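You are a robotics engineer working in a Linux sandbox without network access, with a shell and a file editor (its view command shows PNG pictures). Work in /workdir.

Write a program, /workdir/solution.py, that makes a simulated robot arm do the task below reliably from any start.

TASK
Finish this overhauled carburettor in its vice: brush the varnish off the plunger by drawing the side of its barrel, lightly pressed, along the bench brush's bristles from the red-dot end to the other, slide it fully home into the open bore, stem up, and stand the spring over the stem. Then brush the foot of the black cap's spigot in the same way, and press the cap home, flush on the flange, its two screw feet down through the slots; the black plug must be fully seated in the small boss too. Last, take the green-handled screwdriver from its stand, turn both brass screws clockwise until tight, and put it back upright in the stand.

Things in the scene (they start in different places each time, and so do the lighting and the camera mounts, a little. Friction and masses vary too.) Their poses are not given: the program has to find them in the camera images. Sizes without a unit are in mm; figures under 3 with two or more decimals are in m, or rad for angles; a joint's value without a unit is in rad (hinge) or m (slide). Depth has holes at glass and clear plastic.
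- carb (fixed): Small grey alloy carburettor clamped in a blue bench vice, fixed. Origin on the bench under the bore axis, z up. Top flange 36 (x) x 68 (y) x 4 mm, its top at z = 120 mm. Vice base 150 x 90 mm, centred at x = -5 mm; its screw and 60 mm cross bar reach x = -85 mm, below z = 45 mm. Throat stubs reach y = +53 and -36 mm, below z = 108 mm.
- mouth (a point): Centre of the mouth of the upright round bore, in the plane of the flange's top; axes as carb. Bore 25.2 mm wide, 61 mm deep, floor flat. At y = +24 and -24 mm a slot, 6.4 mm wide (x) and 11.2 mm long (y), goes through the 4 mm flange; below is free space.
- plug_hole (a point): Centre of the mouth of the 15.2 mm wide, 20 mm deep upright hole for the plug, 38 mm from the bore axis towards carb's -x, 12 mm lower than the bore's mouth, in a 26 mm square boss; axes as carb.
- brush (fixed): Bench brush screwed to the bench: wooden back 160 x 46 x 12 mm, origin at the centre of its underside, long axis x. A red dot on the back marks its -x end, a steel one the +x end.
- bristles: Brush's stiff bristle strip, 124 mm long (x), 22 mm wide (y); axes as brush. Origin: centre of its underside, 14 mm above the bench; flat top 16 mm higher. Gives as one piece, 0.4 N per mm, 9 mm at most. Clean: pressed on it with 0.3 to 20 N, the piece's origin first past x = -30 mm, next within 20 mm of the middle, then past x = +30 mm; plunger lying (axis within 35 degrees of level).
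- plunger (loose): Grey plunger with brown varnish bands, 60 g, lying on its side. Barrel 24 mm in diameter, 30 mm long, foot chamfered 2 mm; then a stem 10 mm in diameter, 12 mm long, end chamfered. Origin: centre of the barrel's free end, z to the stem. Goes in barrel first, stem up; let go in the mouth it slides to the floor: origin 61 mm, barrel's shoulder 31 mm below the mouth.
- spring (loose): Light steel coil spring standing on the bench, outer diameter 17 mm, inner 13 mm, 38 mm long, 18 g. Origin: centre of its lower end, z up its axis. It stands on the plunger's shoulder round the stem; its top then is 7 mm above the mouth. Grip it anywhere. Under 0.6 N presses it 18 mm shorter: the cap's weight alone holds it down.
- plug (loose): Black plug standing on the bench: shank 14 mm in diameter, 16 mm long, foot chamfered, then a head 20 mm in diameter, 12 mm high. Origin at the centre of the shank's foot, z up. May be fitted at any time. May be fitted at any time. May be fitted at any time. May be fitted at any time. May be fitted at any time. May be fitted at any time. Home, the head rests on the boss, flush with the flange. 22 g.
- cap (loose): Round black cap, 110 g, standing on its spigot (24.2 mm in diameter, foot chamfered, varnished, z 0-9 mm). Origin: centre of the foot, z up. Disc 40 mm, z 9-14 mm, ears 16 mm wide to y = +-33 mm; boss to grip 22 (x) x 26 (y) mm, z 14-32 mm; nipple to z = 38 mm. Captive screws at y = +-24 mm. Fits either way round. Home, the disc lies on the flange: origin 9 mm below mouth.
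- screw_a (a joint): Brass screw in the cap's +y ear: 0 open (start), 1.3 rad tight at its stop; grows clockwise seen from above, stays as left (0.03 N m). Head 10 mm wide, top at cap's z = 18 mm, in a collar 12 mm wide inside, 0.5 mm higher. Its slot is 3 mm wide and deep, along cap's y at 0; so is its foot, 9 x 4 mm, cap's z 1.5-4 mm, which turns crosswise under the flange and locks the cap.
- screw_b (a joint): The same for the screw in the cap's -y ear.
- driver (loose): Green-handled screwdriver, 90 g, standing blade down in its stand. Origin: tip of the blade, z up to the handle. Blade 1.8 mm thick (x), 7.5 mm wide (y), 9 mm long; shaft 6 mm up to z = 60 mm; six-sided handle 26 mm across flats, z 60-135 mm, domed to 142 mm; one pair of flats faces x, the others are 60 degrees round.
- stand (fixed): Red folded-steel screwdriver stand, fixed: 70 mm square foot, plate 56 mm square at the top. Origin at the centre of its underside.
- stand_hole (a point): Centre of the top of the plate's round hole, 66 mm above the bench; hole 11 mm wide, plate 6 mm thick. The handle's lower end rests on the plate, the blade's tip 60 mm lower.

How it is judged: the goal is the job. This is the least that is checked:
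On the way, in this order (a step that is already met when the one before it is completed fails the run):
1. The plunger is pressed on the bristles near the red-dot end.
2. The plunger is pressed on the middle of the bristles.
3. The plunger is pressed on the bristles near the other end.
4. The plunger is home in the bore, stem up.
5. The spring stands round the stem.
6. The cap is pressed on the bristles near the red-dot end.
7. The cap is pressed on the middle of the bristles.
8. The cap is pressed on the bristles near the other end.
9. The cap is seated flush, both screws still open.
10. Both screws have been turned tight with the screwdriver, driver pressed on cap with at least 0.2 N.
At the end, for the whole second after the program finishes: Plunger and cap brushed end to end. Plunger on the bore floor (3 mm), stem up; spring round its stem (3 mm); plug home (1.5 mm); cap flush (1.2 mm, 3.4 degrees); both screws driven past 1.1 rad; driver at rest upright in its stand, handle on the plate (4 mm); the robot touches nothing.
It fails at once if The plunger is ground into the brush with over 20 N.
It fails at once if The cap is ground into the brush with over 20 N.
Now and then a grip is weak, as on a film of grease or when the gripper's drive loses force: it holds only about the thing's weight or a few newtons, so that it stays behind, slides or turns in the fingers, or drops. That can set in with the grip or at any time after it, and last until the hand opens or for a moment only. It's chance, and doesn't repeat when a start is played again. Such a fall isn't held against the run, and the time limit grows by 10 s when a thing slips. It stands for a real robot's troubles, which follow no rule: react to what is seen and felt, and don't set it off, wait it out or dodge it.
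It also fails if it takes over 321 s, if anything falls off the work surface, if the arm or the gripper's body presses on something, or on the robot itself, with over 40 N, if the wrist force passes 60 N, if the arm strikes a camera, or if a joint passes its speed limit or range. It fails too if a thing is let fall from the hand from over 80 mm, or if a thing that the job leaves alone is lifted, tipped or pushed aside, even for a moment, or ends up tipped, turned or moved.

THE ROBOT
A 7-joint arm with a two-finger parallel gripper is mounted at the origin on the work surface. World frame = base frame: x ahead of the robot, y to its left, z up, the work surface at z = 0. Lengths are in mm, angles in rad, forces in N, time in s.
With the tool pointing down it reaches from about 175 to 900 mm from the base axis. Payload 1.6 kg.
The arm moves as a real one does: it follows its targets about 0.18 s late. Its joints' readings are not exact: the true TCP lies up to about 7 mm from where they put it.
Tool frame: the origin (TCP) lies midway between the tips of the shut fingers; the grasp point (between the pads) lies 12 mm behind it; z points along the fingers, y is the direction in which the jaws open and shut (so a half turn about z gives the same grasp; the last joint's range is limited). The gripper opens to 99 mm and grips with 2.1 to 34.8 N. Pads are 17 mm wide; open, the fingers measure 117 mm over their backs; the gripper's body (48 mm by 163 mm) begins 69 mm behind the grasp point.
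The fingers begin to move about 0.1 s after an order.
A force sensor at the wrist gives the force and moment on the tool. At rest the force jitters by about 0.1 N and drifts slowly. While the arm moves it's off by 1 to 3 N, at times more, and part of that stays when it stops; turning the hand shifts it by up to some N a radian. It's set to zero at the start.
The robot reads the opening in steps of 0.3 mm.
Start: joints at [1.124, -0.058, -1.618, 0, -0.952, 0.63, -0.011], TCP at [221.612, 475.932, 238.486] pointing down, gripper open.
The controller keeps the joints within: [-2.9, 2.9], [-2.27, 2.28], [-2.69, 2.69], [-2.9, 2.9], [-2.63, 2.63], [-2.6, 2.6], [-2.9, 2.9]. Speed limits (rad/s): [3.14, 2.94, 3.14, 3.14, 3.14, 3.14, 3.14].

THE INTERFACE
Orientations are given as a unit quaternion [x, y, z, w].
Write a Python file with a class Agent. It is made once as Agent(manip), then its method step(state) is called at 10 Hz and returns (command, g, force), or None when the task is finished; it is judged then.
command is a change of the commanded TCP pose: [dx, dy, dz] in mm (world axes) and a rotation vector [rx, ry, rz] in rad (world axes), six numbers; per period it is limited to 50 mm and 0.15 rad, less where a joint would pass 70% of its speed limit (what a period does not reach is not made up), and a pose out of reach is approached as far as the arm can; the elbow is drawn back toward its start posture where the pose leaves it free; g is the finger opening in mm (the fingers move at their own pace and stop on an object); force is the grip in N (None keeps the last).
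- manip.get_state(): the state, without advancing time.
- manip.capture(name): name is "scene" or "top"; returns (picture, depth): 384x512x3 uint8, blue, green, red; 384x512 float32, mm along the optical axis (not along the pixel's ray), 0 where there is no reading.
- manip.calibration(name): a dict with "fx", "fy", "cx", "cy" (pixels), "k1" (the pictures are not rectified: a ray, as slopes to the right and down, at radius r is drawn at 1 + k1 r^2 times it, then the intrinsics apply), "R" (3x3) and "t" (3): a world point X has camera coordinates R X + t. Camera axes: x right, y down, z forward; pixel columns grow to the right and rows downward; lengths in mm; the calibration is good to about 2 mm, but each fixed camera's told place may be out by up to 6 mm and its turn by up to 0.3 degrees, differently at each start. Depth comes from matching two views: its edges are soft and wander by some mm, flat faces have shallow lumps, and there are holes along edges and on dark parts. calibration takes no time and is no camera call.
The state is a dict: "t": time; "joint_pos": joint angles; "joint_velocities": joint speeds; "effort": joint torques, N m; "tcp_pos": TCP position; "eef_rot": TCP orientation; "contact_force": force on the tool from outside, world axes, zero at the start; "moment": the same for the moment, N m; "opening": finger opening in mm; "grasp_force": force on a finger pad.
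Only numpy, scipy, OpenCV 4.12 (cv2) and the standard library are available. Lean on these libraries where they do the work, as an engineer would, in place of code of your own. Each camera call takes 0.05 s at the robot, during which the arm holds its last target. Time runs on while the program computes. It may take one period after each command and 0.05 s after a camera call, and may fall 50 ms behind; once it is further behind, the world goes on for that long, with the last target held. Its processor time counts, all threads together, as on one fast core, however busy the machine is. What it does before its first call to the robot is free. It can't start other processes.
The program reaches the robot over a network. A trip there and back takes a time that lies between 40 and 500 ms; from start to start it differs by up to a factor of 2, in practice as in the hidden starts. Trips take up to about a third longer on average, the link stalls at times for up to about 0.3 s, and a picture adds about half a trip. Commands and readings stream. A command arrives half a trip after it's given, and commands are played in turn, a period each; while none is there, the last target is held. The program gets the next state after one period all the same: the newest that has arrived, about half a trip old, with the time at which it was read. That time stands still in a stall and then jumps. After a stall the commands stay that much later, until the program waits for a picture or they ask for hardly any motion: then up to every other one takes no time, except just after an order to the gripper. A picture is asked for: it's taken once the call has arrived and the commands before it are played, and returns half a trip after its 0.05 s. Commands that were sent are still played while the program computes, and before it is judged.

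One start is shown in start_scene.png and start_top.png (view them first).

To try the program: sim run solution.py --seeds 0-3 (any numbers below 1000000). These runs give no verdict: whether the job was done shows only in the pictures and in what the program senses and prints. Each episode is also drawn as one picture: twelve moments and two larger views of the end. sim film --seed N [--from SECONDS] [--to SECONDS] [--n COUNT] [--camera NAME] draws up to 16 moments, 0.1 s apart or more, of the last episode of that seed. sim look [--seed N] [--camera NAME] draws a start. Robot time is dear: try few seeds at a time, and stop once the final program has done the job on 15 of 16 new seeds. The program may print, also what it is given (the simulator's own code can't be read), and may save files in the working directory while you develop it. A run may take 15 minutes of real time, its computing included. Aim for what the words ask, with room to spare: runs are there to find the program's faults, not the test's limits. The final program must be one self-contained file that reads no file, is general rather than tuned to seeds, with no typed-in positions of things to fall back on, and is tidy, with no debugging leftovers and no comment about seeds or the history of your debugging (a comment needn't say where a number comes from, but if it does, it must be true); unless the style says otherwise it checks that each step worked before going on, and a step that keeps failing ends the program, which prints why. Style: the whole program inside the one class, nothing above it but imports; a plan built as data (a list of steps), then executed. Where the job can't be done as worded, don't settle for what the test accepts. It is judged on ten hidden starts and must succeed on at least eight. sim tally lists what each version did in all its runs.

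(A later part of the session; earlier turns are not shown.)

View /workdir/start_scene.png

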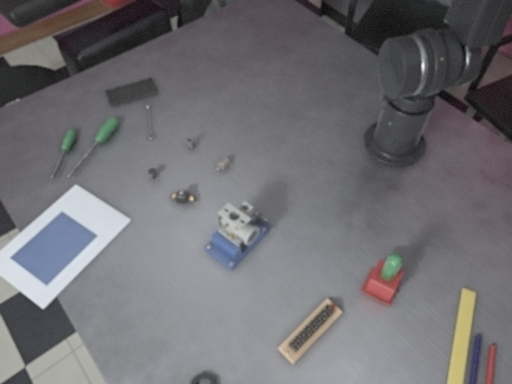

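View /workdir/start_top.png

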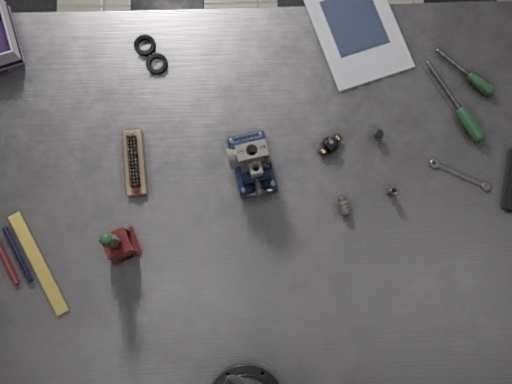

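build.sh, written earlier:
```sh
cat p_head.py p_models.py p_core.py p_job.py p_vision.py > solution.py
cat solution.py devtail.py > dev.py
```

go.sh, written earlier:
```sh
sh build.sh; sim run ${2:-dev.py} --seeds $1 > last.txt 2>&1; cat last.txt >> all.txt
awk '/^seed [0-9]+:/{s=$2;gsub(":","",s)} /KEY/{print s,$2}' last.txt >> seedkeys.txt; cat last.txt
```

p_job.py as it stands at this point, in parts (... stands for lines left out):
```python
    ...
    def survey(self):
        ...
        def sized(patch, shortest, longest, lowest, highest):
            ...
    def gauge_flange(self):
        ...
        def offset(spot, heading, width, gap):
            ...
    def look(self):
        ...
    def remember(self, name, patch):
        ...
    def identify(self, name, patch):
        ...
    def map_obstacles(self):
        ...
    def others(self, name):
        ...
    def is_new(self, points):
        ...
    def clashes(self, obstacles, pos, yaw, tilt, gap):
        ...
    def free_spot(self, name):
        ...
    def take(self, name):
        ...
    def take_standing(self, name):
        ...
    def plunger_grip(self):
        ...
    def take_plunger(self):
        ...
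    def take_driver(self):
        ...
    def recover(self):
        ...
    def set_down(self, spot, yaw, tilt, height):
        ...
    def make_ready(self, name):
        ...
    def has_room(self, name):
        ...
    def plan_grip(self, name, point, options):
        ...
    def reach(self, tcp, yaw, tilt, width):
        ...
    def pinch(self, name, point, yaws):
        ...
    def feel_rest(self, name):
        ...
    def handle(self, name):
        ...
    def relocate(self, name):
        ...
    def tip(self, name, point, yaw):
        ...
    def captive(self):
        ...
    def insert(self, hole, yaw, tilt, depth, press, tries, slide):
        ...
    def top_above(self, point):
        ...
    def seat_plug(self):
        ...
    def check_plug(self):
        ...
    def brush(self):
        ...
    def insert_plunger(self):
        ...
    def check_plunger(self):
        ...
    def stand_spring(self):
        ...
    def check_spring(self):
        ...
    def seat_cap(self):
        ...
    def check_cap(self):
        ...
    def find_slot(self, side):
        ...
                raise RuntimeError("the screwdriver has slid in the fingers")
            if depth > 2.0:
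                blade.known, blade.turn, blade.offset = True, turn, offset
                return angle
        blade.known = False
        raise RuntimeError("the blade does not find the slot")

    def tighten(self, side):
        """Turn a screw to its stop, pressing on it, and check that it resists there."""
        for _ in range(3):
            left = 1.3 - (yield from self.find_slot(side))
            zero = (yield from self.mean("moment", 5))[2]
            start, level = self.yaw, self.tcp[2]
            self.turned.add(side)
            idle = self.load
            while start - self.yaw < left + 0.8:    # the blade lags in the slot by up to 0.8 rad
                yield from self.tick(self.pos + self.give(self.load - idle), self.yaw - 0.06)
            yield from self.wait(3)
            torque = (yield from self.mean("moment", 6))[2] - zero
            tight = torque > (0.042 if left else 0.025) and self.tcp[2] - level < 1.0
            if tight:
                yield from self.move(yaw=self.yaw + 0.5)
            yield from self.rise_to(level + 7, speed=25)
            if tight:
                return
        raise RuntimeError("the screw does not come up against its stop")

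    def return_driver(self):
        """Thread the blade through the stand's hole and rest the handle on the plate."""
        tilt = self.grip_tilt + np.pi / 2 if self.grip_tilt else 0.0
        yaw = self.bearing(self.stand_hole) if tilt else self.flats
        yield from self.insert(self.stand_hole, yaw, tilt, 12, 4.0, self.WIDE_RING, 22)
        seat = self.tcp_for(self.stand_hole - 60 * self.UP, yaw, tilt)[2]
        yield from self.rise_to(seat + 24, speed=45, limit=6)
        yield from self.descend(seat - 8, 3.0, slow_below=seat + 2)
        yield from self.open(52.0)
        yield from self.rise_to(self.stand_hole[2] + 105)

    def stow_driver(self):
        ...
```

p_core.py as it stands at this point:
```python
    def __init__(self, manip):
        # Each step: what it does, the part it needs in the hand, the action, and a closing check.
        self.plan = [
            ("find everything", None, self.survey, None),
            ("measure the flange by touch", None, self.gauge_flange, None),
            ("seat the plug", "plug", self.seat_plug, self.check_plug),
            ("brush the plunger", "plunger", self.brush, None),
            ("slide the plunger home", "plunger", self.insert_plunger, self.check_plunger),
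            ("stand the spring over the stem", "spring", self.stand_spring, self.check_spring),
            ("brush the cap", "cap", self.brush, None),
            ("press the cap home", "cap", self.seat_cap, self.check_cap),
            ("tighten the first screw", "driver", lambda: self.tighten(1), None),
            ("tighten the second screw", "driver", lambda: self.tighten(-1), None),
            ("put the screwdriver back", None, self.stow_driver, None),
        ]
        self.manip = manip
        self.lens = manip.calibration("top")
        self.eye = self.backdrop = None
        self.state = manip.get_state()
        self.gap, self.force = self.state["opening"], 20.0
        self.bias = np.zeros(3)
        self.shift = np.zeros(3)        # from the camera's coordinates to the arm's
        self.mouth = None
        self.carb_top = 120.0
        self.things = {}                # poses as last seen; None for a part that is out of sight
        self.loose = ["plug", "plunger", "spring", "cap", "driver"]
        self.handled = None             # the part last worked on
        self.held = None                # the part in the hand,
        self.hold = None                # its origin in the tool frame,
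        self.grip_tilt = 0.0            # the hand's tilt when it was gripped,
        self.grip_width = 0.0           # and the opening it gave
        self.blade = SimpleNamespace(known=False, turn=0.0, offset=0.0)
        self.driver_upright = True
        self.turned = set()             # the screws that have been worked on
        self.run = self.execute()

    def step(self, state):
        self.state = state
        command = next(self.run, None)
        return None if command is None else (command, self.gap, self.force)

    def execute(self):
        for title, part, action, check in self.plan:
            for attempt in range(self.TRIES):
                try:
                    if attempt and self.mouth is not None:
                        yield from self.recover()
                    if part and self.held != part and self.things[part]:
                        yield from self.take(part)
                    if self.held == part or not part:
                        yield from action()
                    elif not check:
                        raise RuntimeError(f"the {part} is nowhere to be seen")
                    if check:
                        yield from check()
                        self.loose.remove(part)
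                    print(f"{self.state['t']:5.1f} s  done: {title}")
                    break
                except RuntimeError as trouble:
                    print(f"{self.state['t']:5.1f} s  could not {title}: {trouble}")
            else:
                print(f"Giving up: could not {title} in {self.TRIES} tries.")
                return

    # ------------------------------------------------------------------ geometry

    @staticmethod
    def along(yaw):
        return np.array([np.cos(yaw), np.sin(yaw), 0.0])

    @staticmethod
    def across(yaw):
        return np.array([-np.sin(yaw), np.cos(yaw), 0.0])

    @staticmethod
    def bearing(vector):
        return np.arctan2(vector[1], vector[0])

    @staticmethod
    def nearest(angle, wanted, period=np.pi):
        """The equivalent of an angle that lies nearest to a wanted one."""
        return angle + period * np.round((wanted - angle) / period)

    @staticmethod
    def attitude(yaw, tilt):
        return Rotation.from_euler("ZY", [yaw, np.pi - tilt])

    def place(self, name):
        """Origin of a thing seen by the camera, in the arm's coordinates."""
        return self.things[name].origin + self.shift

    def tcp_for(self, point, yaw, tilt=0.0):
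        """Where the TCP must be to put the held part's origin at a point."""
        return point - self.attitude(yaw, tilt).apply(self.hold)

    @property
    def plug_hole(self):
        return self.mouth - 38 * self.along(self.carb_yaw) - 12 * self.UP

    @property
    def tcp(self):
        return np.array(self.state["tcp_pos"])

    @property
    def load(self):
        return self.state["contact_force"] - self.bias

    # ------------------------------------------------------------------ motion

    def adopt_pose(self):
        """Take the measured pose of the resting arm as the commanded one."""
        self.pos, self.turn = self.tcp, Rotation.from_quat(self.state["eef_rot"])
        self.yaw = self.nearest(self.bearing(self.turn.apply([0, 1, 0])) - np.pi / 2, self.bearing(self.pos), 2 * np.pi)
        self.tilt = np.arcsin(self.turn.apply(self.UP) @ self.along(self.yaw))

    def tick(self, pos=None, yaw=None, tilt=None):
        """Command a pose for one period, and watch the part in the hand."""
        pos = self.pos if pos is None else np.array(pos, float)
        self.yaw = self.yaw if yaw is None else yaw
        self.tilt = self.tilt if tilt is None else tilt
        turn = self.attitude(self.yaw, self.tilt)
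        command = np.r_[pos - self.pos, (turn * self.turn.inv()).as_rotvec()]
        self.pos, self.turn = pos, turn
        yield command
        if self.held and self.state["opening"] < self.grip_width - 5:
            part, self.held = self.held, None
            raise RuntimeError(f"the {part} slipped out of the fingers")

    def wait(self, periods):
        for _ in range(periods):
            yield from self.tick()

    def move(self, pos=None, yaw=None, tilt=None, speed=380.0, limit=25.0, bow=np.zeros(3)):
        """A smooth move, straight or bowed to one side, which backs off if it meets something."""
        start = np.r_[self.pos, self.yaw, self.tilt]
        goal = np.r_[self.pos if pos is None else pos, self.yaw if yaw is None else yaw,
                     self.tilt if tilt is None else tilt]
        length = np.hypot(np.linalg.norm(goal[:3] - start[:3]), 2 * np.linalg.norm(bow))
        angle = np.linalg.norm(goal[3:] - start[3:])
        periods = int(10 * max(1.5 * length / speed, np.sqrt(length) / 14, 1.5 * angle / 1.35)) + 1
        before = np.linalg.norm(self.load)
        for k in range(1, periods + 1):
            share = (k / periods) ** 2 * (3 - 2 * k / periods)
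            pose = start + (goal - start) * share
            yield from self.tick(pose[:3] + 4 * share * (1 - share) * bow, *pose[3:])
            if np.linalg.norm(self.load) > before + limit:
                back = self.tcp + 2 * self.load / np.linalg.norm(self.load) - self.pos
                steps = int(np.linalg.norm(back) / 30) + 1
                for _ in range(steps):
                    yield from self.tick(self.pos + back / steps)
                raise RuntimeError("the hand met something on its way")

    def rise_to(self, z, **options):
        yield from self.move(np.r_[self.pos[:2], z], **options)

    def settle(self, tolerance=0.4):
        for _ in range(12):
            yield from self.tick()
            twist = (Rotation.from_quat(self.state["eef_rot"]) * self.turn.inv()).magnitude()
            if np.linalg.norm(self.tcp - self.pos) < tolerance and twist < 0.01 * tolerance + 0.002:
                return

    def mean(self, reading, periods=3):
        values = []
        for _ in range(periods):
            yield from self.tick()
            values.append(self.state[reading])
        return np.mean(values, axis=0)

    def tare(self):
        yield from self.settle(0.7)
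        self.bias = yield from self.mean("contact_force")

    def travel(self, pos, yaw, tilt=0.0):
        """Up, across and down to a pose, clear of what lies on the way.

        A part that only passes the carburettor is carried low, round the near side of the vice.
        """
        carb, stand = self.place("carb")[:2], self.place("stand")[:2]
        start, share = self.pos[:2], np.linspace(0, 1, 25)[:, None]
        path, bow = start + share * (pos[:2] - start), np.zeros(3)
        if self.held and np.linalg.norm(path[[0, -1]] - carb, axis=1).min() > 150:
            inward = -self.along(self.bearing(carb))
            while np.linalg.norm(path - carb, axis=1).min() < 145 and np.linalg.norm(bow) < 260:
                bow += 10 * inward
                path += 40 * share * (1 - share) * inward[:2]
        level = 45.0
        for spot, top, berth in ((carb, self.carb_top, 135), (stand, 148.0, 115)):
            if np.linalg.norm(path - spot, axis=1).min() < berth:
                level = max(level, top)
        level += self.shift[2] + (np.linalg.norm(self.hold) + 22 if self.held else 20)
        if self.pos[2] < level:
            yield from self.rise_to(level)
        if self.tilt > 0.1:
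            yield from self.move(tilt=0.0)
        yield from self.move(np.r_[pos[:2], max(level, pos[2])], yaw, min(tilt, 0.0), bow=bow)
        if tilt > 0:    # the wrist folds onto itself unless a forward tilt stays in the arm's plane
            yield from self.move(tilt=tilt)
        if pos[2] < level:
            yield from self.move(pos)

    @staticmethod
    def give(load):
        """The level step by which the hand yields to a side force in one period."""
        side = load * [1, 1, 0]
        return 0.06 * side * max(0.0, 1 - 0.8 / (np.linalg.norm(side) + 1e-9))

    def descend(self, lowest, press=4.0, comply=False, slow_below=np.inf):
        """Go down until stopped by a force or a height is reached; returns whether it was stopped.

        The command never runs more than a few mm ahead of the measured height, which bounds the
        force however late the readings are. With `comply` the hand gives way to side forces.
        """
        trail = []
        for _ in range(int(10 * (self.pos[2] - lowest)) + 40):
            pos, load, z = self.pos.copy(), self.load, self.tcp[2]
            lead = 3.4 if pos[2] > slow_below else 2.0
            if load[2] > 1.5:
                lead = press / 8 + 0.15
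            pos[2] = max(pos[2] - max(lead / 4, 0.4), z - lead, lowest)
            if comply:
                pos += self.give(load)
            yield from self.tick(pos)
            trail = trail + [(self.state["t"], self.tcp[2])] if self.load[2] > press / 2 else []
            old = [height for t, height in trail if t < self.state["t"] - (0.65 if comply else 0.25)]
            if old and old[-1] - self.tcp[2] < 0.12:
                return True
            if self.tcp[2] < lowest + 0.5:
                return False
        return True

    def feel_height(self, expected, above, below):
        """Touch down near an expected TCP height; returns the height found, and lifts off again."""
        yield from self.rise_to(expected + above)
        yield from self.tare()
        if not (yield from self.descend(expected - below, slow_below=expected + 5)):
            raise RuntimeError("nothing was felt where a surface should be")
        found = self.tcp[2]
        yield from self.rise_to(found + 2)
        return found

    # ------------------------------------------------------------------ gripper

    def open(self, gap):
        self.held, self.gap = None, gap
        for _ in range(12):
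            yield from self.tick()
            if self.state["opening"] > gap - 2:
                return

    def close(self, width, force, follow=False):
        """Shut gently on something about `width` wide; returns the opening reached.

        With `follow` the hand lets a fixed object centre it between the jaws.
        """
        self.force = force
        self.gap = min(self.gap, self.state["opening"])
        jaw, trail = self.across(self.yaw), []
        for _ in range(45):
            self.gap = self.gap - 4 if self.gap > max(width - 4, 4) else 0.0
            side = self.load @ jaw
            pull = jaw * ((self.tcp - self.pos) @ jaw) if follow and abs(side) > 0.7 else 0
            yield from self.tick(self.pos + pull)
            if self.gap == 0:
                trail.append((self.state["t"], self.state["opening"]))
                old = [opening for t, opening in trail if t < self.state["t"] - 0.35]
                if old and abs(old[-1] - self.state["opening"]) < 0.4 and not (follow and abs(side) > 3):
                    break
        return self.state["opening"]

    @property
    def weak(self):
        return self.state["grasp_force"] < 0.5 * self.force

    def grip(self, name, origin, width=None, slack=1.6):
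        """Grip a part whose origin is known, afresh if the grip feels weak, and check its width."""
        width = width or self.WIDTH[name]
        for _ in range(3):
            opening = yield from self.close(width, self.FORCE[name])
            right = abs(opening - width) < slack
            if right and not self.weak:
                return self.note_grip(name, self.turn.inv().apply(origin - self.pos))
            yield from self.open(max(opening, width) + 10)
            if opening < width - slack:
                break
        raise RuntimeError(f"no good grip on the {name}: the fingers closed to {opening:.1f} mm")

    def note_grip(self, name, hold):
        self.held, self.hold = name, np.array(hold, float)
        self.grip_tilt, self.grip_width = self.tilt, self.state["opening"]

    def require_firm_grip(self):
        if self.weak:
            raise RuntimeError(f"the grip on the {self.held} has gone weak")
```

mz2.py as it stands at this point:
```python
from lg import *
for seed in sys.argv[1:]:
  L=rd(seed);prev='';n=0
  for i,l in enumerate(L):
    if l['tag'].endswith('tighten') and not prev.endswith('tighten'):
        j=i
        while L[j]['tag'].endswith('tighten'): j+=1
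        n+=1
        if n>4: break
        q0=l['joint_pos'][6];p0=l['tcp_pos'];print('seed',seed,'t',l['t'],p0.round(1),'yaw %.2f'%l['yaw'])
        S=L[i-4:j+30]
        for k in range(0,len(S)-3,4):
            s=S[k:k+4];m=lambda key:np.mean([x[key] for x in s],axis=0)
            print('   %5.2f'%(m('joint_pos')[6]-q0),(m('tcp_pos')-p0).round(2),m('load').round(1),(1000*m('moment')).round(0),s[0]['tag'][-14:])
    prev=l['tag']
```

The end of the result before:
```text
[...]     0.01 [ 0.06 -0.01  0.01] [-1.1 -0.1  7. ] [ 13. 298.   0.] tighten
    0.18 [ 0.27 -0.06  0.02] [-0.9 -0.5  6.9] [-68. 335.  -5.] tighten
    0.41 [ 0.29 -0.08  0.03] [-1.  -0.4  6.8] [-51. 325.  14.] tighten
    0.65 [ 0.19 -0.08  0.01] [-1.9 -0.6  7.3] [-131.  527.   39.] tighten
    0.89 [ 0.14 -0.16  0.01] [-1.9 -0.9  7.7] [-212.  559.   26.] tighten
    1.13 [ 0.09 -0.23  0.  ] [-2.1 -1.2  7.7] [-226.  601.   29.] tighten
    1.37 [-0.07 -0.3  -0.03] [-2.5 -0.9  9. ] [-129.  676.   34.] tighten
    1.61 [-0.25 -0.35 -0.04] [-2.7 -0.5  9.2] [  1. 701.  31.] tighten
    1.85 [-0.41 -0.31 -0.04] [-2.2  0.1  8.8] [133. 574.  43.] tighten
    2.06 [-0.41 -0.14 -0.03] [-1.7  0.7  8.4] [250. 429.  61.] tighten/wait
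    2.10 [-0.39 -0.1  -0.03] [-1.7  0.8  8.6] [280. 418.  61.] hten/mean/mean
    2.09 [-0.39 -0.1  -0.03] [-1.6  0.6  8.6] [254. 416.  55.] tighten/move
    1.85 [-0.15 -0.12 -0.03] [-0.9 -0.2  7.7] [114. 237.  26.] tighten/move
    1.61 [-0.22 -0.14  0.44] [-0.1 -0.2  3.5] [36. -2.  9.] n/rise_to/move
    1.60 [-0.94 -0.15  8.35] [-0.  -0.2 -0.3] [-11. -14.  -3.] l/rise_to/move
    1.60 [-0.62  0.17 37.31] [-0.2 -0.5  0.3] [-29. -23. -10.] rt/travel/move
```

```bash
cd /workdir && python3 - <<'E'
import re
s=open('p_job.py').read()
a=s.index('    def tighten(self, side):'); b=s.index('    def return_driver(self):')
s=s[:a]+'''    def bear_down(self, spot, yaw):
        """One period of pressing the blade into its slot, held over a spot as by a soft spring.

        Pressing bends the arm outward, which would slide the blade off the screw's centre. The
        side force is taken from the moment, which is far less noisy over so long a lever.
        """
        moment = self.state["moment"] - self.moment_bias
        side = np.array([-moment[1], moment[0], 0.0]) / self.LEVER
        pos = self.pos + 0.07 * (side + (spot - self.tcp) * [1, 1, 0])
        pos[2] = max(pos[2] + 0.015 * (self.load[2] - 13), spot[2] - 2.5)
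        yield from self.tick(pos, yaw)

    def tighten(self, side):
        """Turn a screw to its stop, pressing on it, and check that it resists there."""
        for _ in range(3):
            left = 1.3 - (yield from self.find_slot(side))
            spot, start = np.r_[self.pos[:2], self.tcp[2]], self.yaw
            self.turned.add(side)
            torques = []
            turn = np.arange(0, left + 0.7, 0.06)       # the blade lags in the slot
            for angle in np.pad(turn, (12, 10), "edge"):
                yield from self.bear_down(spot, start - angle)
                torques.append(self.state["moment"][2] - self.moment_bias[2])
            tight = np.mean(torques[-7:]) > 0.045 and abs(self.tcp[2] - spot[2]) < 1.0
            if tight:
                for angle in np.linspace(turn[-1], turn[-1] - 0.4, 6):
                    yield from self.bear_down(spot, start - angle)
            yield from self.move(spot + 7 * self.UP, speed=25)
            if tight:
                return
        raise RuntimeError("the screw does not come up against its stop")

'''+s[b:]
open('p_job.py','w').write(s)
s=open('p_core.py').read()
s=s.replace('''        self.bias = yield from self.mean("contact_force")
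''','''        readings = []
        for _ in range(3):
            yield from self.tick()
            readings.append([self.state["contact_force"], self.state["moment"]])
        self.bias, self.moment_bias = np.mean(readings, axis=0)
''')
s=s.replace("        self.bias = np.zeros(3)\n","        self.bias = self.moment_bias = np.zeros(3)\n")
open('p_core.py','w').write(s)
s=open('p_head.py').read()
s=s.replace('''    WIDTH = {''','''    LEVER = 0.29                # from the wrist sensor to the blade's tip, in m
    WIDTH = {''')
open('p_head.py','w').write(s)
E
grep -n "self.mean(\|self.give(\|moment_bias" p_*.py; cat build.sh
cat > exptail.py <<'E'

_B2=Agent
class Agent(_B2):
    def __init__(s,m):
        _B2.__init__(s,m)
        p=s.plan
        s.plan[:]=[p[0],p[1],p[7],p[8],p[9],('scan','driver',s.scan,None)]
    def scan(s):
        for side in (-1,1):
            head = s.mouth + 24 * side * s.across(s.carb_yaw) + 9 * s.UP
            out=[];y0=None
            for k,angle in enumerate((0.7,0.85,1.0,1.15,1.45,1.6,1.75,1.9)):
                slot=s.carb_yaw+np.pi/2-angle
                yaw=s.nearest(slot+s.blade.turn,s.bearing(head) if y0 is None else y0);y0=yaw
                spot=s.tcp_for(head,yaw)
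                if k==0: yield from s.travel(spot+5*s.UP,yaw)
                yield from s.move(spot+1.2*s.UP,yaw)
                yield from s.tare()
                yield from s.descend(spot[2]-2.0,press=2.0,slow_below=spot[2]+3)
                out.append((angle,round(spot[2]-s.tcp[2],2),round(s.load[2],1)))
                yield from s.rise_to(spot[2]+1.2)
            print('scan',side,[tuple(map(float,o)) for o in out])
E
sh build.sh; cat dev.py exptail.py > exp.py; sed -i "s/tag'\].endswith('tighten')/tag'].endswith('bear_down')/; s/prev.endswith('tighten')/prev.endswith('bear_down')/" mz2.py; sed -i "s/while L\[j\]\['tag'\].endswith('tighten')/while L[j]['tag'].endswith('bear_down')/; s/j+30/j+12/" mz2.py; sh go.sh 104-105 exp.py | grep -v close; python3 mz2.py 104 105
```

```text
p_core.py:21:        self.bias = self.moment_bias = np.zeros(3)
p_core.py:176:        self.bias, self.moment_bias = np.mean(readings, axis=0)
p_core.py:226:                pos += self.give(load)
p_job.py:442:            forces.append((yield from self.mean("contact_force", 2)) @ jaw)
p_job.py:513:        last = yield from self.mean("contact_force")
p_job.py:636:        moment = self.state["moment"] - self.moment_bias
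p_job.py:652:                torques.append(self.state["moment"][2] - self.moment_bias[2])
cat p_head.py p_models.py p_core.py p_job.py p_vision.py > solution.py
cat solution.py devtail.py > dev.py
cat dev.py faulttail.py > fault.py
seed 104: stopped at 321.01 s: out of time (321.01 s, 0.17 s of it while the program computed)
  peaks (forces smoothed over 0.04 s; joint_speed as a share of its limit): {'wrist_N': 11.29, 'joint_speed': 0.58}
  printed:
    KEY 49965
      0.5 s  done: find everything
       7.1 height err 3.42
       shift [4.  0.9 3.4] dyaw -0.04 mouth [557.1  34.7 123.4] standyaw 1
     18.9 s  done: measure the flange by touch
       36.6 insert [ 0.5 -0.  -8.8] [-1.3  0.2  8.7]
       41.6 height err -0.21
     41.6 s  done: press the cap home
       66.2 slot 0.0 {'known': True, 'turn': 0.0, 'offset': 0.0}
     73.0 s  done: tighten the first screw
       79.5 slot 0.0 {'known': True, 'turn': 0.0, 'offset': 0.0}
       90.5 slot 1.3 {'known': True, 'turn': 0.0, 'offset': 0.0}
       99.4 slot 1.3 {'known': True, 'turn': 0.0, 'offset': 0.0}
    103.4 s  could not tighten the second screw: the screw does not come up against its stop
       114.0 insert [ -0.2  -0.1 -11.9] [-0.2 -0.1  0. ]
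       122.5 look [('plug', 'up', array([ 483., -365.]), -1, 0.0), ('plunger', 'lying', array([ 414., -240.]), -11, 0.0), ('spring', 'up', array([ 605., -309.]), 0, 0.0), ('driver', 'stowed', array([0.]), 0, 0)]
       139.5 slot 1.3 {'known': True, 'turn': 0.0, 'offset': 0.0}
       148.3 slot 1.3 {'known': True, 'turn': 0.0, 'offset': 0.0}
       157.1 slot 1.3 {'known': True, 'turn': 0.0, 'offset': 0.0}
    161.1 s  could not tighten the second screw: the screw does not come up against its stop
       171.4 insert [ -0.2  -0.1 -11.8] [-0.  -0.   0.2]
       179.6 look [('plug', 'up', array([ 483., -365.]), -1, 0.0), ('plunger', 'lying', array([ 414., -240.]), -11, 0.0), ('spring', 'up', array([ 605., -309.]), 0, 0.0), ('driver', 'stowed', array([0.]), 0, 0)]
       196.8 slot 1.3 {'known': True, 'turn': 0.0, 'offset': 0.0}
       205.3 slot 1.3 {'known': True, 'turn': 0.0, 'offset': 0.0}
       213.9 slot 1.3 {'known': True, 'turn': 0.0, 'offset': 0.0}
    217.9 s  could not tighten the second screw: the screw does not come up against its stop
       228.5 insert [ -0.2  -0.  -11.6] [-0.5 -0.   0. ]
       236.8 look [('plug', 'up', array([ 483., -365.]), -1, 0.0), ('plunger', 'lying', array([ 414., -240.]), -11, 0.0), ('spring', 'up', array([ 605., -309.]), 0, 0.0), ('driver', 'stowed', array([0.]), 0, 0)]
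       253.8 slot 1.3 {'known': True, 'turn': 0.0, 'offset': 0.0}
       262.6 slot 1.3 {'known': True, 'turn': 0.0, 'offset': 0.0}
       271.5 slot 1.3 {'known': True, 'turn': 0.0, 'offset': 0.0}
    275.5 s  could not tighten the second screw: the screw does not come up against its stop
       285.9 insert [ -0.2  -0.  -11.8] [-0.4 -0.1 -0. ]
       293.9 look [('plug', 'up', array([ 483., -365.]), -1, 0.0), ('plunger', 'lying', array([ 414., -240.]), -11, 0.0), ('spring', 'up', array([ 605., -309.]), 0, 0.0), ('driver', 'stowed', array([0.]), 0, 0)]
       310.7 slot 1.3 {'known': True, 'turn': 0.0, 'offset': 0.0}
       319.3 slot 1.3 {'known': True, 'turn': 0.0, 'offset': 0.0}
seed 105: ran (322.3 s, 0.19 s of it while the program computed)
  peaks (forces smoothed over 0.04 s; joint_speed as a share of its limit): {'wrist_N': 11.61, 'joint_speed': 0.54}
  printed:
    KEY 32931
      0.6 s  done: find everything
       7.2 height err 3.38
       shift [-1.7  1.2  3.4] dyaw 0.42 mouth [543.9  63.2 123.4] standyaw 14
     19.2 s  done: measure the flange by touch
       37.6 insert [ 0.5  0.  -8.8] [-1.3 -0.3  7.9]
       42.7 height err -0.20
     42.7 s  done: press the cap home
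       67.7 slot 0.0 {'known': True, 'turn': 0.0, 'offset': 0.0}
       78.5 slot 1.3 {'known': True, 'turn': 0.0, 'offset': 0.0}
       87.3 slot 1.3 {'known': True, 'turn': 0.0, 'offset': 0.0}
     91.3 s  could not tighten the first screw: the screw does not come up against its stop
       101.8 insert [ -0.2  -0.  -11.7] [-0.3  0.4  0.1]
       110.1 look [('plug', 'up', array([ 576., -204.]), 9, 0.0), ('plunger', 'lying', array([ 421., -223.]), 4, 0.0), ('spring', 'up', array([ 597., -317.]), 2, 0.0), ('driver', 'stowed', array([0.]), 0, 0)]
       126.9 slot 1.3 {'known': True, 'turn': 0.0, 'offset': 0.0}
       135.8 slot 1.3 {'known': True, 'turn': 0.0, 'offset': 0.0}
       144.7 slot 1.3 {'known': True, 'turn': 0.0, 'offset': 0.0}
    148.7 s  could not tighten the first screw: the screw does not come up against its stop
       159.0 insert [ -0.1  -0.  -11.8] [-0.2 -0.1 -0. ]
       167.4 look [('plug', 'up', array([ 576., -204.]), 9, 0.0), ('plunger', 'lying', array([ 421., -223.]), 4, 0.0), ('spring', 'up', array([ 597., -317.]), 2, 0.0), ('driver', 'stowed', array([0.]), 0, 0)]
       184.6 slot 1.3 {'known': True, 'turn': 0.0, 'offset': 0.0}
       193.5 slot 1.3 {'known': True, 'turn': 0.0, 'offset': 0.0}
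       202.4 slot 1.3 {'known': True, 'turn': 0.0, 'offset': 0.0}
    206.4 s  could not tighten the first screw: the screw does not come up against its stop
       217.0 insert [ -0.2  -0.  -11.8] [-0.4  0.1  0. ]
       225.5 look [('plug', 'up', array([ 576., -204.]), 9, 0.0), ('plunger', 'lying', array([ 421., -223.]), 4, 0.0), ('spring', 'up', array([ 597., -317.]), 2, 0.0), ('driver', 'stowed', array([0.]), 0, 0)]
       242.1 slot 1.3 {'known': True, 'turn': 0.0, 'offset': 0.0}
       250.8 slot 1.3 {'known': True, 'turn': 0.0, 'offset': 0.0}
       259.8 slot 1.3 {'known': True, 'turn': 0.0, 'offset': 0.0}
    263.8 s  could not tighten the first screw: the screw does not come up against its stop
       274.2 insert [ -0.2  -0.  -11.6] [-0.4  0.  -0. ]
       282.6 look [('plug', 'up', array([ 576., -204.]), 9, 0.0), ('plunger', 'lying', array([ 421., -223.]), 4, 0.0), ('spring', 'up', array([ 597., -317.]), 2, 0.0), ('driver', 'stowed', array([0.]), 0, 0)]
       299.1 slot 1.3 {'known': True, 'turn': 0.0, 'offset': 0.0}
       308.0 slot 1.3 {'known': True, 'turn': 0.0, 'offset': 0.0}
       316.9 slot 1.3 {'known': True, 'turn': 0.0, 'offset': 0.0}
    320.9 s  could not tighten the first screw: the screw does not come up against its stop
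    Giving up: could not tighten the first screw in 5 tries.
seed 104 drawn, picture: /workdir/pics/film_46_104.png
seed 105 drawn, picture: /workdir/pics/film_46_105.png
2 run
seed 104 t 66.2333 [564.1  57.7 214.4] yaw 1.28
   -0.00 [-0.03 -0.01  0.07] [-0.7  0.2  5.7] [105. 214.  -5.] d_slot/descend
   -0.00 [0. 0. 0.] [-0.9  0.3  6.7] [118. 256.  -1.] hten/bear_down
   -0.00 [ 0.01 -0.   -0.07] [-1.   0.4  7.9] [123. 276.  -4.] hten/bear_down
    0.00 [-0.05 -0.   -0.14] [-1.   0.4  9.2] [115. 281.  -3.] hten/bear_down
    0.00 [-0.13 -0.01 -0.17] [-0.9  0.5  9.7] [110. 257.  -1.] hten/bear_down
    0.14 [-0.06 -0.02 -0.2 ] [-0.4  0.2 10.3] [ 41. 152.  -3.] hten/bear_down
    0.37 [-0.05 -0.01 -0.22] [-0.6  0.7 10.7] [ 87. 142.  11.] hten/bear_down
    0.62 [-0.11 -0.01 -0.23] [-0.4  0.3 11. ] [119. 128.  23.] hten/bear_down
    0.86 [-0.15  0.01 -0.25] [-0.8  0.5 11.3] [232. 131.  30.] hten/bear_down
    1.10 [-0.18  0.14 -0.26] [-0.4  0.7 11.9] [172. 113.  31.] hten/bear_down
    1.34 [-0.19  0.24 -0.27] [-0.5  0.2 11.7] [148.  90.  34.] hten/bear_down
    1.58 [-0.18  0.3  -0.27] [-0.6  0.3 12.1] [170.  80.  40.] hten/bear_down
    1.82 [-0.17  0.36 -0.28] [-0.4  0.3 12.2] [172.  58.  31.] hten/bear_down
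    1.97 [-0.1   0.44 -0.29] [-0.4  0.6 11.9] [170.  17.  43.] hten/bear_down
    1.98 [-0.11  0.48 -0.28] [-0.4  0.5 11.9] [154.  17.  46.] hten/bear_down
    1.98 [-0.13  0.49 -0.28] [-0.4  0.5 11.8] [153.  12.  53.] hten/bear_down
    1.79 [-0.15  0.48 -0.3 ] [-0.4  0.4 11.9] [115.  28.  13.] hten/bear_down
    1.60 [-0.62  0.44  0.13] [-0.1  0.1  5.8] [ 88. -24.   6.] tighten/move
    1.58 [-0.78  0.1   6.16] [-0.2 -0.5 -0.4] [ 7. -6.  1.] l/rise_to/move
seed 104 t 79.525 [550.2  11.7 214.4] yaw 1.28
   -0.00 [-0.18  0.01  0.05] [-1.1  0.4  5.8] [119. 296.  -6.] d_slot/descend
   -0.00 [-0.    0.01 -0.  ] [-1.5  0.5  6.8] [111. 330.  -1.] hten/bear_down
   -0.00 [-0.04  0.01 -0.05] [-1.5  0.5  7.6] [108. 322.   2.] hten/bear_down
    0.00 [-0.12  0.01 -0.11] [-1.3  0.4  8.6] [ 99. 311.  -6.] hten/bear_down
    0.00 [-0.2   0.   -0.16] [-1.2  0.4  9.3] [ 91. 291.   1.] hten/bear_down
    0.10 [-0.17 -0.   -0.19] [-1.2  0.5 10. ] [ 69. 242.  -5.] hten/bear_down
    0.33 [-0.29  0.02 -0.23] [-1.5  1.  10.7] [249. 378.  11.] hten/bear_down
    0.57 [-0.37  0.05 -0.24] [-1.2  0.3 10.9] [ 86. 251.  23.] hten/bear_down
    0.80 [-0.42  0.13 -0.25] [-0.7  0.1 11.3] [-29. 208.  32.] hten/bear_down
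    1.05 [-0.47  0.14 -0.27] [-0.9  0.  11.6] [-37. 199.  34.] hten/bear_down
    1.29 [-0.5   0.14 -0.27] [-0.9  0.1 11.8] [-28. 199.  26.] hten/bear_down
    1.52 [-0.53  0.14 -0.28] [-1.2  0.1 12. ] [ 19. 197.  33.] hten/bear_down
    1.77 [-0.55  0.15 -0.27] [-1.   0.3 11.5] [ 60. 169.  35.] hten/bear_down
    1.95 [-0.45  0.15 -0.27] [-0.8  0.3 11.4] [127.  92.  44.] hten/bear_down
    1.98 [-0.43  0.15 -0.27] [-0.6  0.6 11.6] [135.  84.  48.] hten/bear_down
    1.98 [-0.42  0.15 -0.27] [-0.6  0.6 11.7] [134.  84.  45.] tighten/move
    1.98 [-1.01  0.17  1.18] [-0.2  0.3  1. ] [134. -17.  21.] tighten/move
    1.98 [-0.47  0.1  11.49] [-0.3 -0.1 -0.3] [-1. -1. -0.] l/rise_to/move
seed 104 t 90.525 [550.5  11.6 214.4] yaw -0.02
   -0.00 [-0.05  0.    0.08] [-0.6 -0.2  5.4] [-36. 162.  -2.] d_slot/descend
   -0.00 [0.   0.   0.01] [-0.7 -0.3  6.4] [-39. 183.   1.] hten/bear_down
   -0.00 [ 0.03 -0.   -0.06] [-0.7 -0.3  7.7] [-58. 196. -10.] hten/bear_down
   -0.00 [ 0.   -0.01 -0.16] [-0.8 -0.3  9.2] [-60. 207.  -1.] hten/bear_down
    0.00 [-0.09 -0.01 -0.2 ] [-0.7 -0.2  9.9] [-54. 195.  -5.] hten/bear_down
    0.10 [-0.13 -0.   -0.23] [-0.6 -0.  10.3] [-35. 155.   0.] hten/bear_down
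    0.33 [-0.04 -0.   -0.27] [-0.2  0.2 10.6] [-5. 74. -1.] hten/bear_down
    0.56 [ 0.09  0.   -0.29] [-0.3  0.2 10.7] [55.  4. 19.] hten/bear_down
    0.66 [ 0.15  0.01 -0.31] [-0.2  0.2 11. ] [ 66. -27.  22.] hten/bear_down
    0.66 [ 0.13  0.01 -0.33] [-0.1  0.2 11.3] [ 63. -26.  24.] hten/bear_down
    0.66 [ 0.01  0.01 -0.13] [0.2 0.2 7.2] [  86. -141.   14.] tighten/move
    0.66 [-0.9   0.    4.26] [ 0.8  0.2 -0.6] [  76. -159.   -2.] l/rise_to/move
seed 104 t 99.4333 [550.6  11.6 214.3] yaw -0.02
    0.00 [-0.04 -0.    0.03] [-0.7 -0.2  7.3] [-57. 215. -11.] d_slot/descend
    0.00 [-0.   -0.01 -0.01] [-0.8 -0.1  7.7] [-64. 232.  -3.] hten/bear_down
    0.00 [-0.03 -0.01 -0.02] [-0.8 -0.1  8.1] [-51. 219. -10.] hten/bear_down
   -0.00 [-0.14 -0.01 -0.08] [-0.6 -0.1  9. ] [-43. 197.  -1.] hten/bear_down
    0.00 [-0.24 -0.   -0.12] [-0.5  0.   9.7] [-23. 168.  -4.] hten/bear_down
    0.10 [-0.28 -0.01 -0.16] [-0.3 -0.3 10.4] [-28. 139.  -1.] hten/bear_down
    0.33 [-0.17 -0.01 -0.2 ] [-0.4 -0.  10.4] [-12.  71.   4.] hten/bear_down
    0.56 [-0.04 -0.   -0.23] [-0.   0.1 10.4] [51. -2. 17.] hten/bear_down
    0.66 [ 0.05  0.   -0.25] [-0.1  0.1 11. ] [ 55. -29.  23.] hten/bear_down
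    0.66 [ 0.03  0.01 -0.26] [-0.2  0.  11.5] [ 47. -29.  23.] hten/bear_down
    0.66 [-0.1   0.   -0.08] [0.1 0.2 7.6] [  69. -105.   12.] tighten/move
    0.66 [-0.9   0.02  4.06] [ 0.7  0.5 -0.4] [  79. -158.    4.] recover/wait
seed 105 t 67.7083 [543.6  87.2 214.4] yaw 1.58
   -0.00 [-0.01  0.01  0.07] [-1.  -0.2  6.6] [-20. 346.   6.] d_slot/descend
   -0.00 [0.01 0.   0.01] [-1.2 -0.2  7.7] [-28. 380.   1.] hten/bear_down
   -0.00 [-0.01 -0.   -0.02] [-1.2 -0.1  8. ] [-25. 375.   6.] hten/bear_down
    0.00 [-0.1  -0.01 -0.06] [-1.  -0.1  8.8] [-29. 322.   6.] hten/bear_down
    0.00 [-0.2  -0.03 -0.11] [-1.  -0.1  9.6] [-21. 276.   3.] hten/bear_down
    0.12 [-0.12 -0.02 -0.14] [-0.5  0.1  9.9] [  1. 194.  14.] hten/bear_down
    0.35 [-0.06  0.01 -0.16] [-0.3  0.2 10.5] [ 33. 161.  28.] hten/bear_down
    0.60 [-0.14  0.08 -0.17] [-0.2  0.5 11.2] [ 73. 192.  44.] hten/bear_down
    0.84 [-0.26  0.17 -0.19] [-0.3  0.3 11.5] [147. 230.  48.] hten/bear_down
    1.08 [-0.36  0.28 -0.21] [-0.3  0.8 11.9] [230. 238.  37.] hten/bear_down
    1.32 [-0.41  0.4  -0.21] [-0.1  1.  12.1] [303. 219.  33.] hten/bear_down
    1.56 [-0.42  0.52 -0.21] [-0.   1.1 12.2] [374. 194.  33.] hten/bear_down
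    1.79 [-0.4   0.67 -0.22] [-0.   1.2 12.1] [370. 149.  36.] hten/bear_down
    1.97 [-0.24  0.83 -0.22] [ 0.2  0.6 12. ] [302.  60.  40.] hten/bear_down
    1.98 [-0.24  0.88 -0.22] [ 0.4  0.3 12.3] [224.  70.  49.] hten/bear_down
    1.98 [-0.24  0.87 -0.21] [ 0.3  0.3 11.9] [229.  66.  41.] tighten/move
    1.98 [-0.88  0.66  1.72] [ 1.1 -0.2 -0.2] [  90. -153.   27.] tighten/move
    1.98 [-0.55  0.11 14.04] [ 0.9 -0.4 -0.7] [ -5.  -5. -12.] l/rise_to/move
seed 105 t 78.5167 [543.7  87.2 214.5] yaw 0.28
   -0.00 [-0.02 -0.01  0.05] [-0.8  0.3  5.4] [ 93. 257.  12.] d_slot/descend
   -0.00 [ 0.    0.01 -0.02] [-1.   0.2  6.6] [ 79. 297.   5.] hten/bear_down
   -0.00 [ 0.02  0.06 -0.14] [-1.  -0.3  8.7] [-53. 317.   4.] hten/bear_down
   -0.00 [-0.06  0.06 -0.2 ] [-0.9 -0.3  9.7] [-75. 296.   2.] hten/bear_down
    0.00 [-0.16  0.05 -0.23] [-0.8 -0.2 10.2] [-68. 258.   0.] hten/bear_down
    0.12 [-0.16  0.12 -0.25] [-0.6  0.9 10.3] [269. 238.   4.] hten/bear_down
    0.35 [-0.07  0.51 -0.26] [-0.4  1.7 10.7] [460. 171.  12.] hten/bear_down
    0.58 [ 0.12  0.79 -0.27] [-0.2  1.  10.9] [298.  40.  31.] hten/bear_down
    0.66 [ 0.2   0.9  -0.28] [ 0.3  0.7 11. ] [203.  -7.  38.] hten/bear_down
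    0.66 [ 0.19  0.9  -0.29] [ 0.3  0.7 11.4] [196.  -5.  30.] hten/bear_down
    0.66 [-0.06  0.86 -0.04] [0.6 0.5 6.7] [ 173. -103.   29.] tighten/move
    0.66 [-0.92  0.38  5.01] [ 0.2 -0.2 -1. ] [-15. -59.  -4.] l/rise_to/move
seed 105 t 87.325 [543.7  87.1 214.4] yaw 0.28
    0.00 [-0.01 -0.    0.03] [-1.2  0.1  7. ] [-12. 305.  -1.] d_slot/descend
    0.00 [ 0.01  0.   -0.  ] [-1.3  0.2  7.5] [-12. 322.  -7.] hten/bear_down
    0.00 [-0.02  0.02 -0.03] [-1.2  0.   8. ] [-42. 310.  -4.] hten/bear_down
    0.00 [-0.12  0.04 -0.08] [-1.1 -0.2  8.9] [-112.  259.    1.] hten/bear_down
    0.00 [-0.2   0.03 -0.12] [-1.  -0.2  9.7] [-106.  230.    2.] hten/bear_down
    0.06 [-0.19  0.04 -0.14] [-0.8  0.2 10. ] [ 45. 222.   7.] hten/bear_down
    0.25 [-0.05  0.22 -0.17] [-0.7  1.4 10.2] [401. 166.   7.] hten/bear_down
    0.49 [ 0.26  0.49 -0.19] [0.3 1.  9.9] [293. -18.  12.] hten/bear_down
    0.65 [ 0.53  0.72 -0.24] [ 0.7 -0.3 10.4] [  -7. -185.   20.] hten/bear_down
    0.66 [ 0.55  0.74 -0.26] [ 0.6 -0.4 11.1] [ -52. -164.   15.] hten/bear_down
    0.66 [0.36 0.72 0.16] [ 1.2 -0.1  5.4] [  44. -324.   21.] tighten/move
    0.66 [-1.03  0.33  4.88] [ 0.6  0.2 -0.6] [  61. -137.  -14.] recover/wait
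seed 105 t 126.9167 [543.7  87.3 214.4] yaw 0.28
   -0.00 [-0.04 -0.01  0.07] [-1.   0.3  6.2] [ 64. 276.   2.] d_slot/descend
   -0.00 [-0. -0. -0.] [-1.2  0.3  7.2] [ 64. 324.   2.] hten/bear_down
   -0.00 [-0.01 -0.01 -0.05] [-1.2  0.3  8.1] [ 62. 321.  -2.] hten/bear_down
    0.00 [-0.1  -0.02 -0.11] [-1.2  0.3  9.2] [ 66. 298.   6.] hten/bear_down
    0.00 [-0.19 -0.03 -0.14] [-1.   0.2  9.8] [ 66. 276.   4.] hten/bear_down
    0.09 [-0.2   0.03 -0.17] [-0.8  0.9 10.4] [238. 233.   8.] hten/bear_down
    0.32 [-0.02  0.36 -0.19] [-0.6  1.5 10.3] [433. 129.  11.] hten/bear_down
    0.55 [ 0.42  0.49 -0.22] [0.4 0.6 9.9] [293. -97.  20.] hten/bear_down
    0.66 [ 0.63  0.61 -0.25] [ 0.6  0.2 10.2] [ 153. -199.   31.] hten/bear_down
    0.66 [ 0.64  0.63 -0.27] [ 0.4  0.1 10.8] [ 109. -175.   32.] hten/bear_down
    0.66 [ 0.54  0.62 -0.16] [0.7 0.1 8. ] [ 131. -221.   29.] tighten/move
    0.66 [-0.8   0.23  3.92] [ 0.9  0.3 -0.4] [ 107. -267.   -0.] l/rise_to/move
```

View /workdir/pics/film_44_103.png

```bash
cd /workdir && sim --help 2>&1 | head -30; python3 - <<'E'
import pickle,glob,cv2,numpy as np
K={l.split()[0]:l.split()[1] for l in open('/workdir/seedkeys.txt')}
out=[]
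for s in ('100','101','102','103','104','105'):
    P=pickle.load(open('d/pic%s.pkl'%K[s],'rb'))
    t,col,pts,eye,view,lens=P[-1]
    m=(pts[...,2]>140)&(pts[...,2]<155)&(np.abs(pts[...,0]-540)<70)&(np.abs(pts[...,1]-30)<70)
    r,c=np.nonzero(m);r=int(np.median(r));c=int(np.median(c))
    print(s,t,lens['fx'],eye,r,c)
    out.append(cv2.resize(col[r-22:r+22,c-22:c+22].astype(np.uint8),None,fx=8,fy=8,interpolation=cv2.INTER_CUBIC))
cv2.imwrite('z.png',np.vstack([np.hstack(out[:3]),np.hstack(out[3:])]))
E
```

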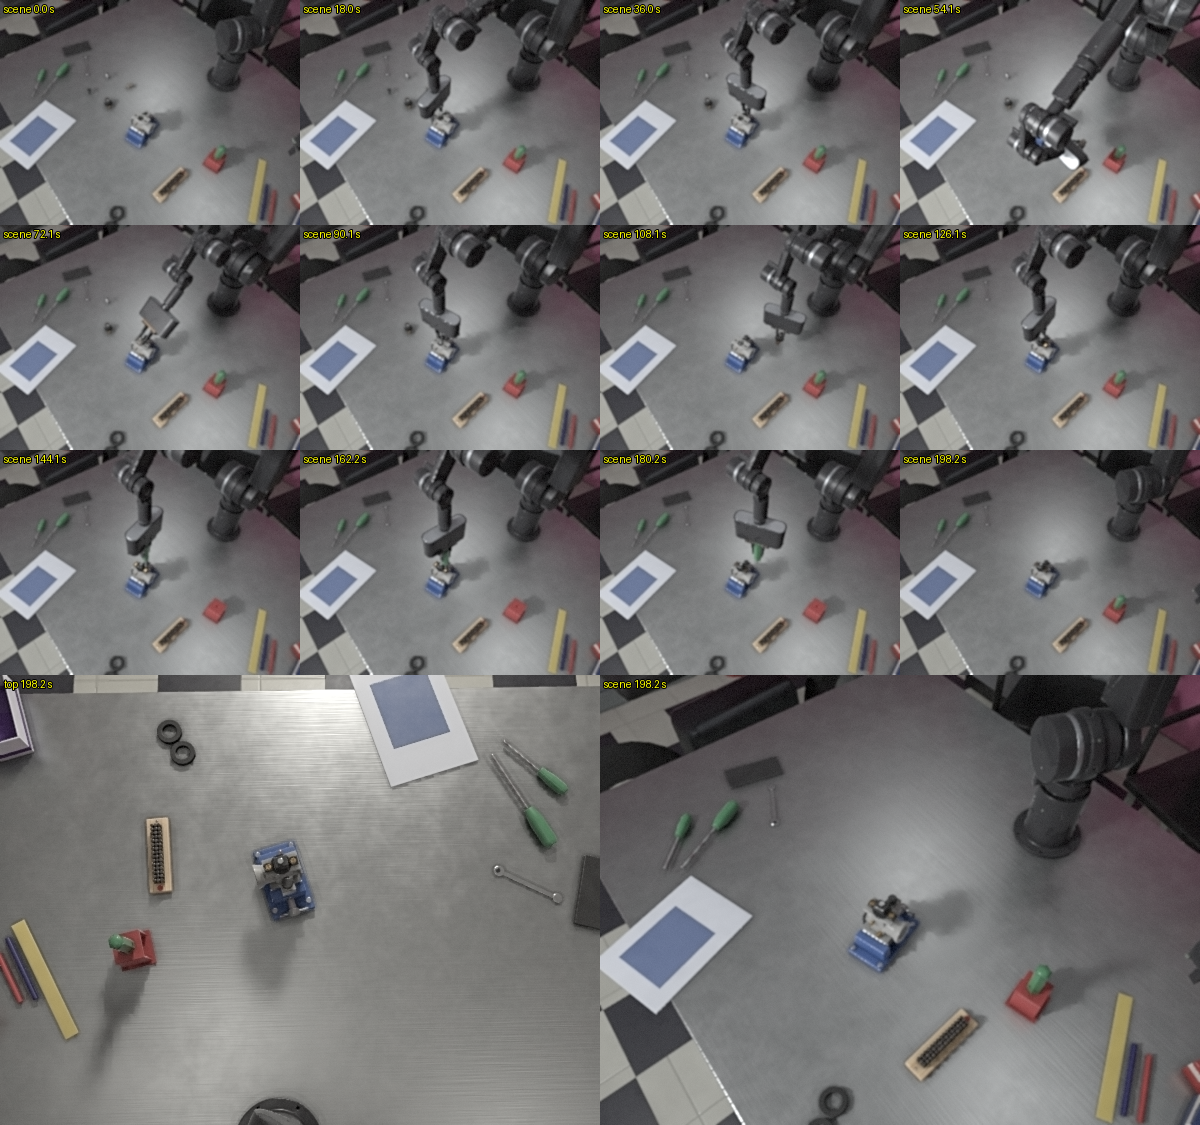

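```text
usage: sim [-h] {run,look,film,tally} ...

positional arguments:
  {run,look,film,tally}

options:
  -h, --help            show this help message and exit
100 183.825 521.649573897985 [ 243.89509908  -56.7660193  1226.32544214] 153 219
101 217.4833 521.649573897985 [ 231.77968594  -40.9983422  1209.80865969] 139 249
102 191.3 521.649573897985 [ 226.62515239  -51.9714611  1239.64612701] 174 221
103 196.05 521.649573897985 [ 237.41420325  -42.23785548 1218.86102904] 156 237
104 293.2583 521.649573897985 [ 250.37500183  -38.53092098 1218.7102766 ] 150 217
105 281.85 521.649573897985 [ 222.75815743  -27.5274108  1207.87955165] 153 216
```

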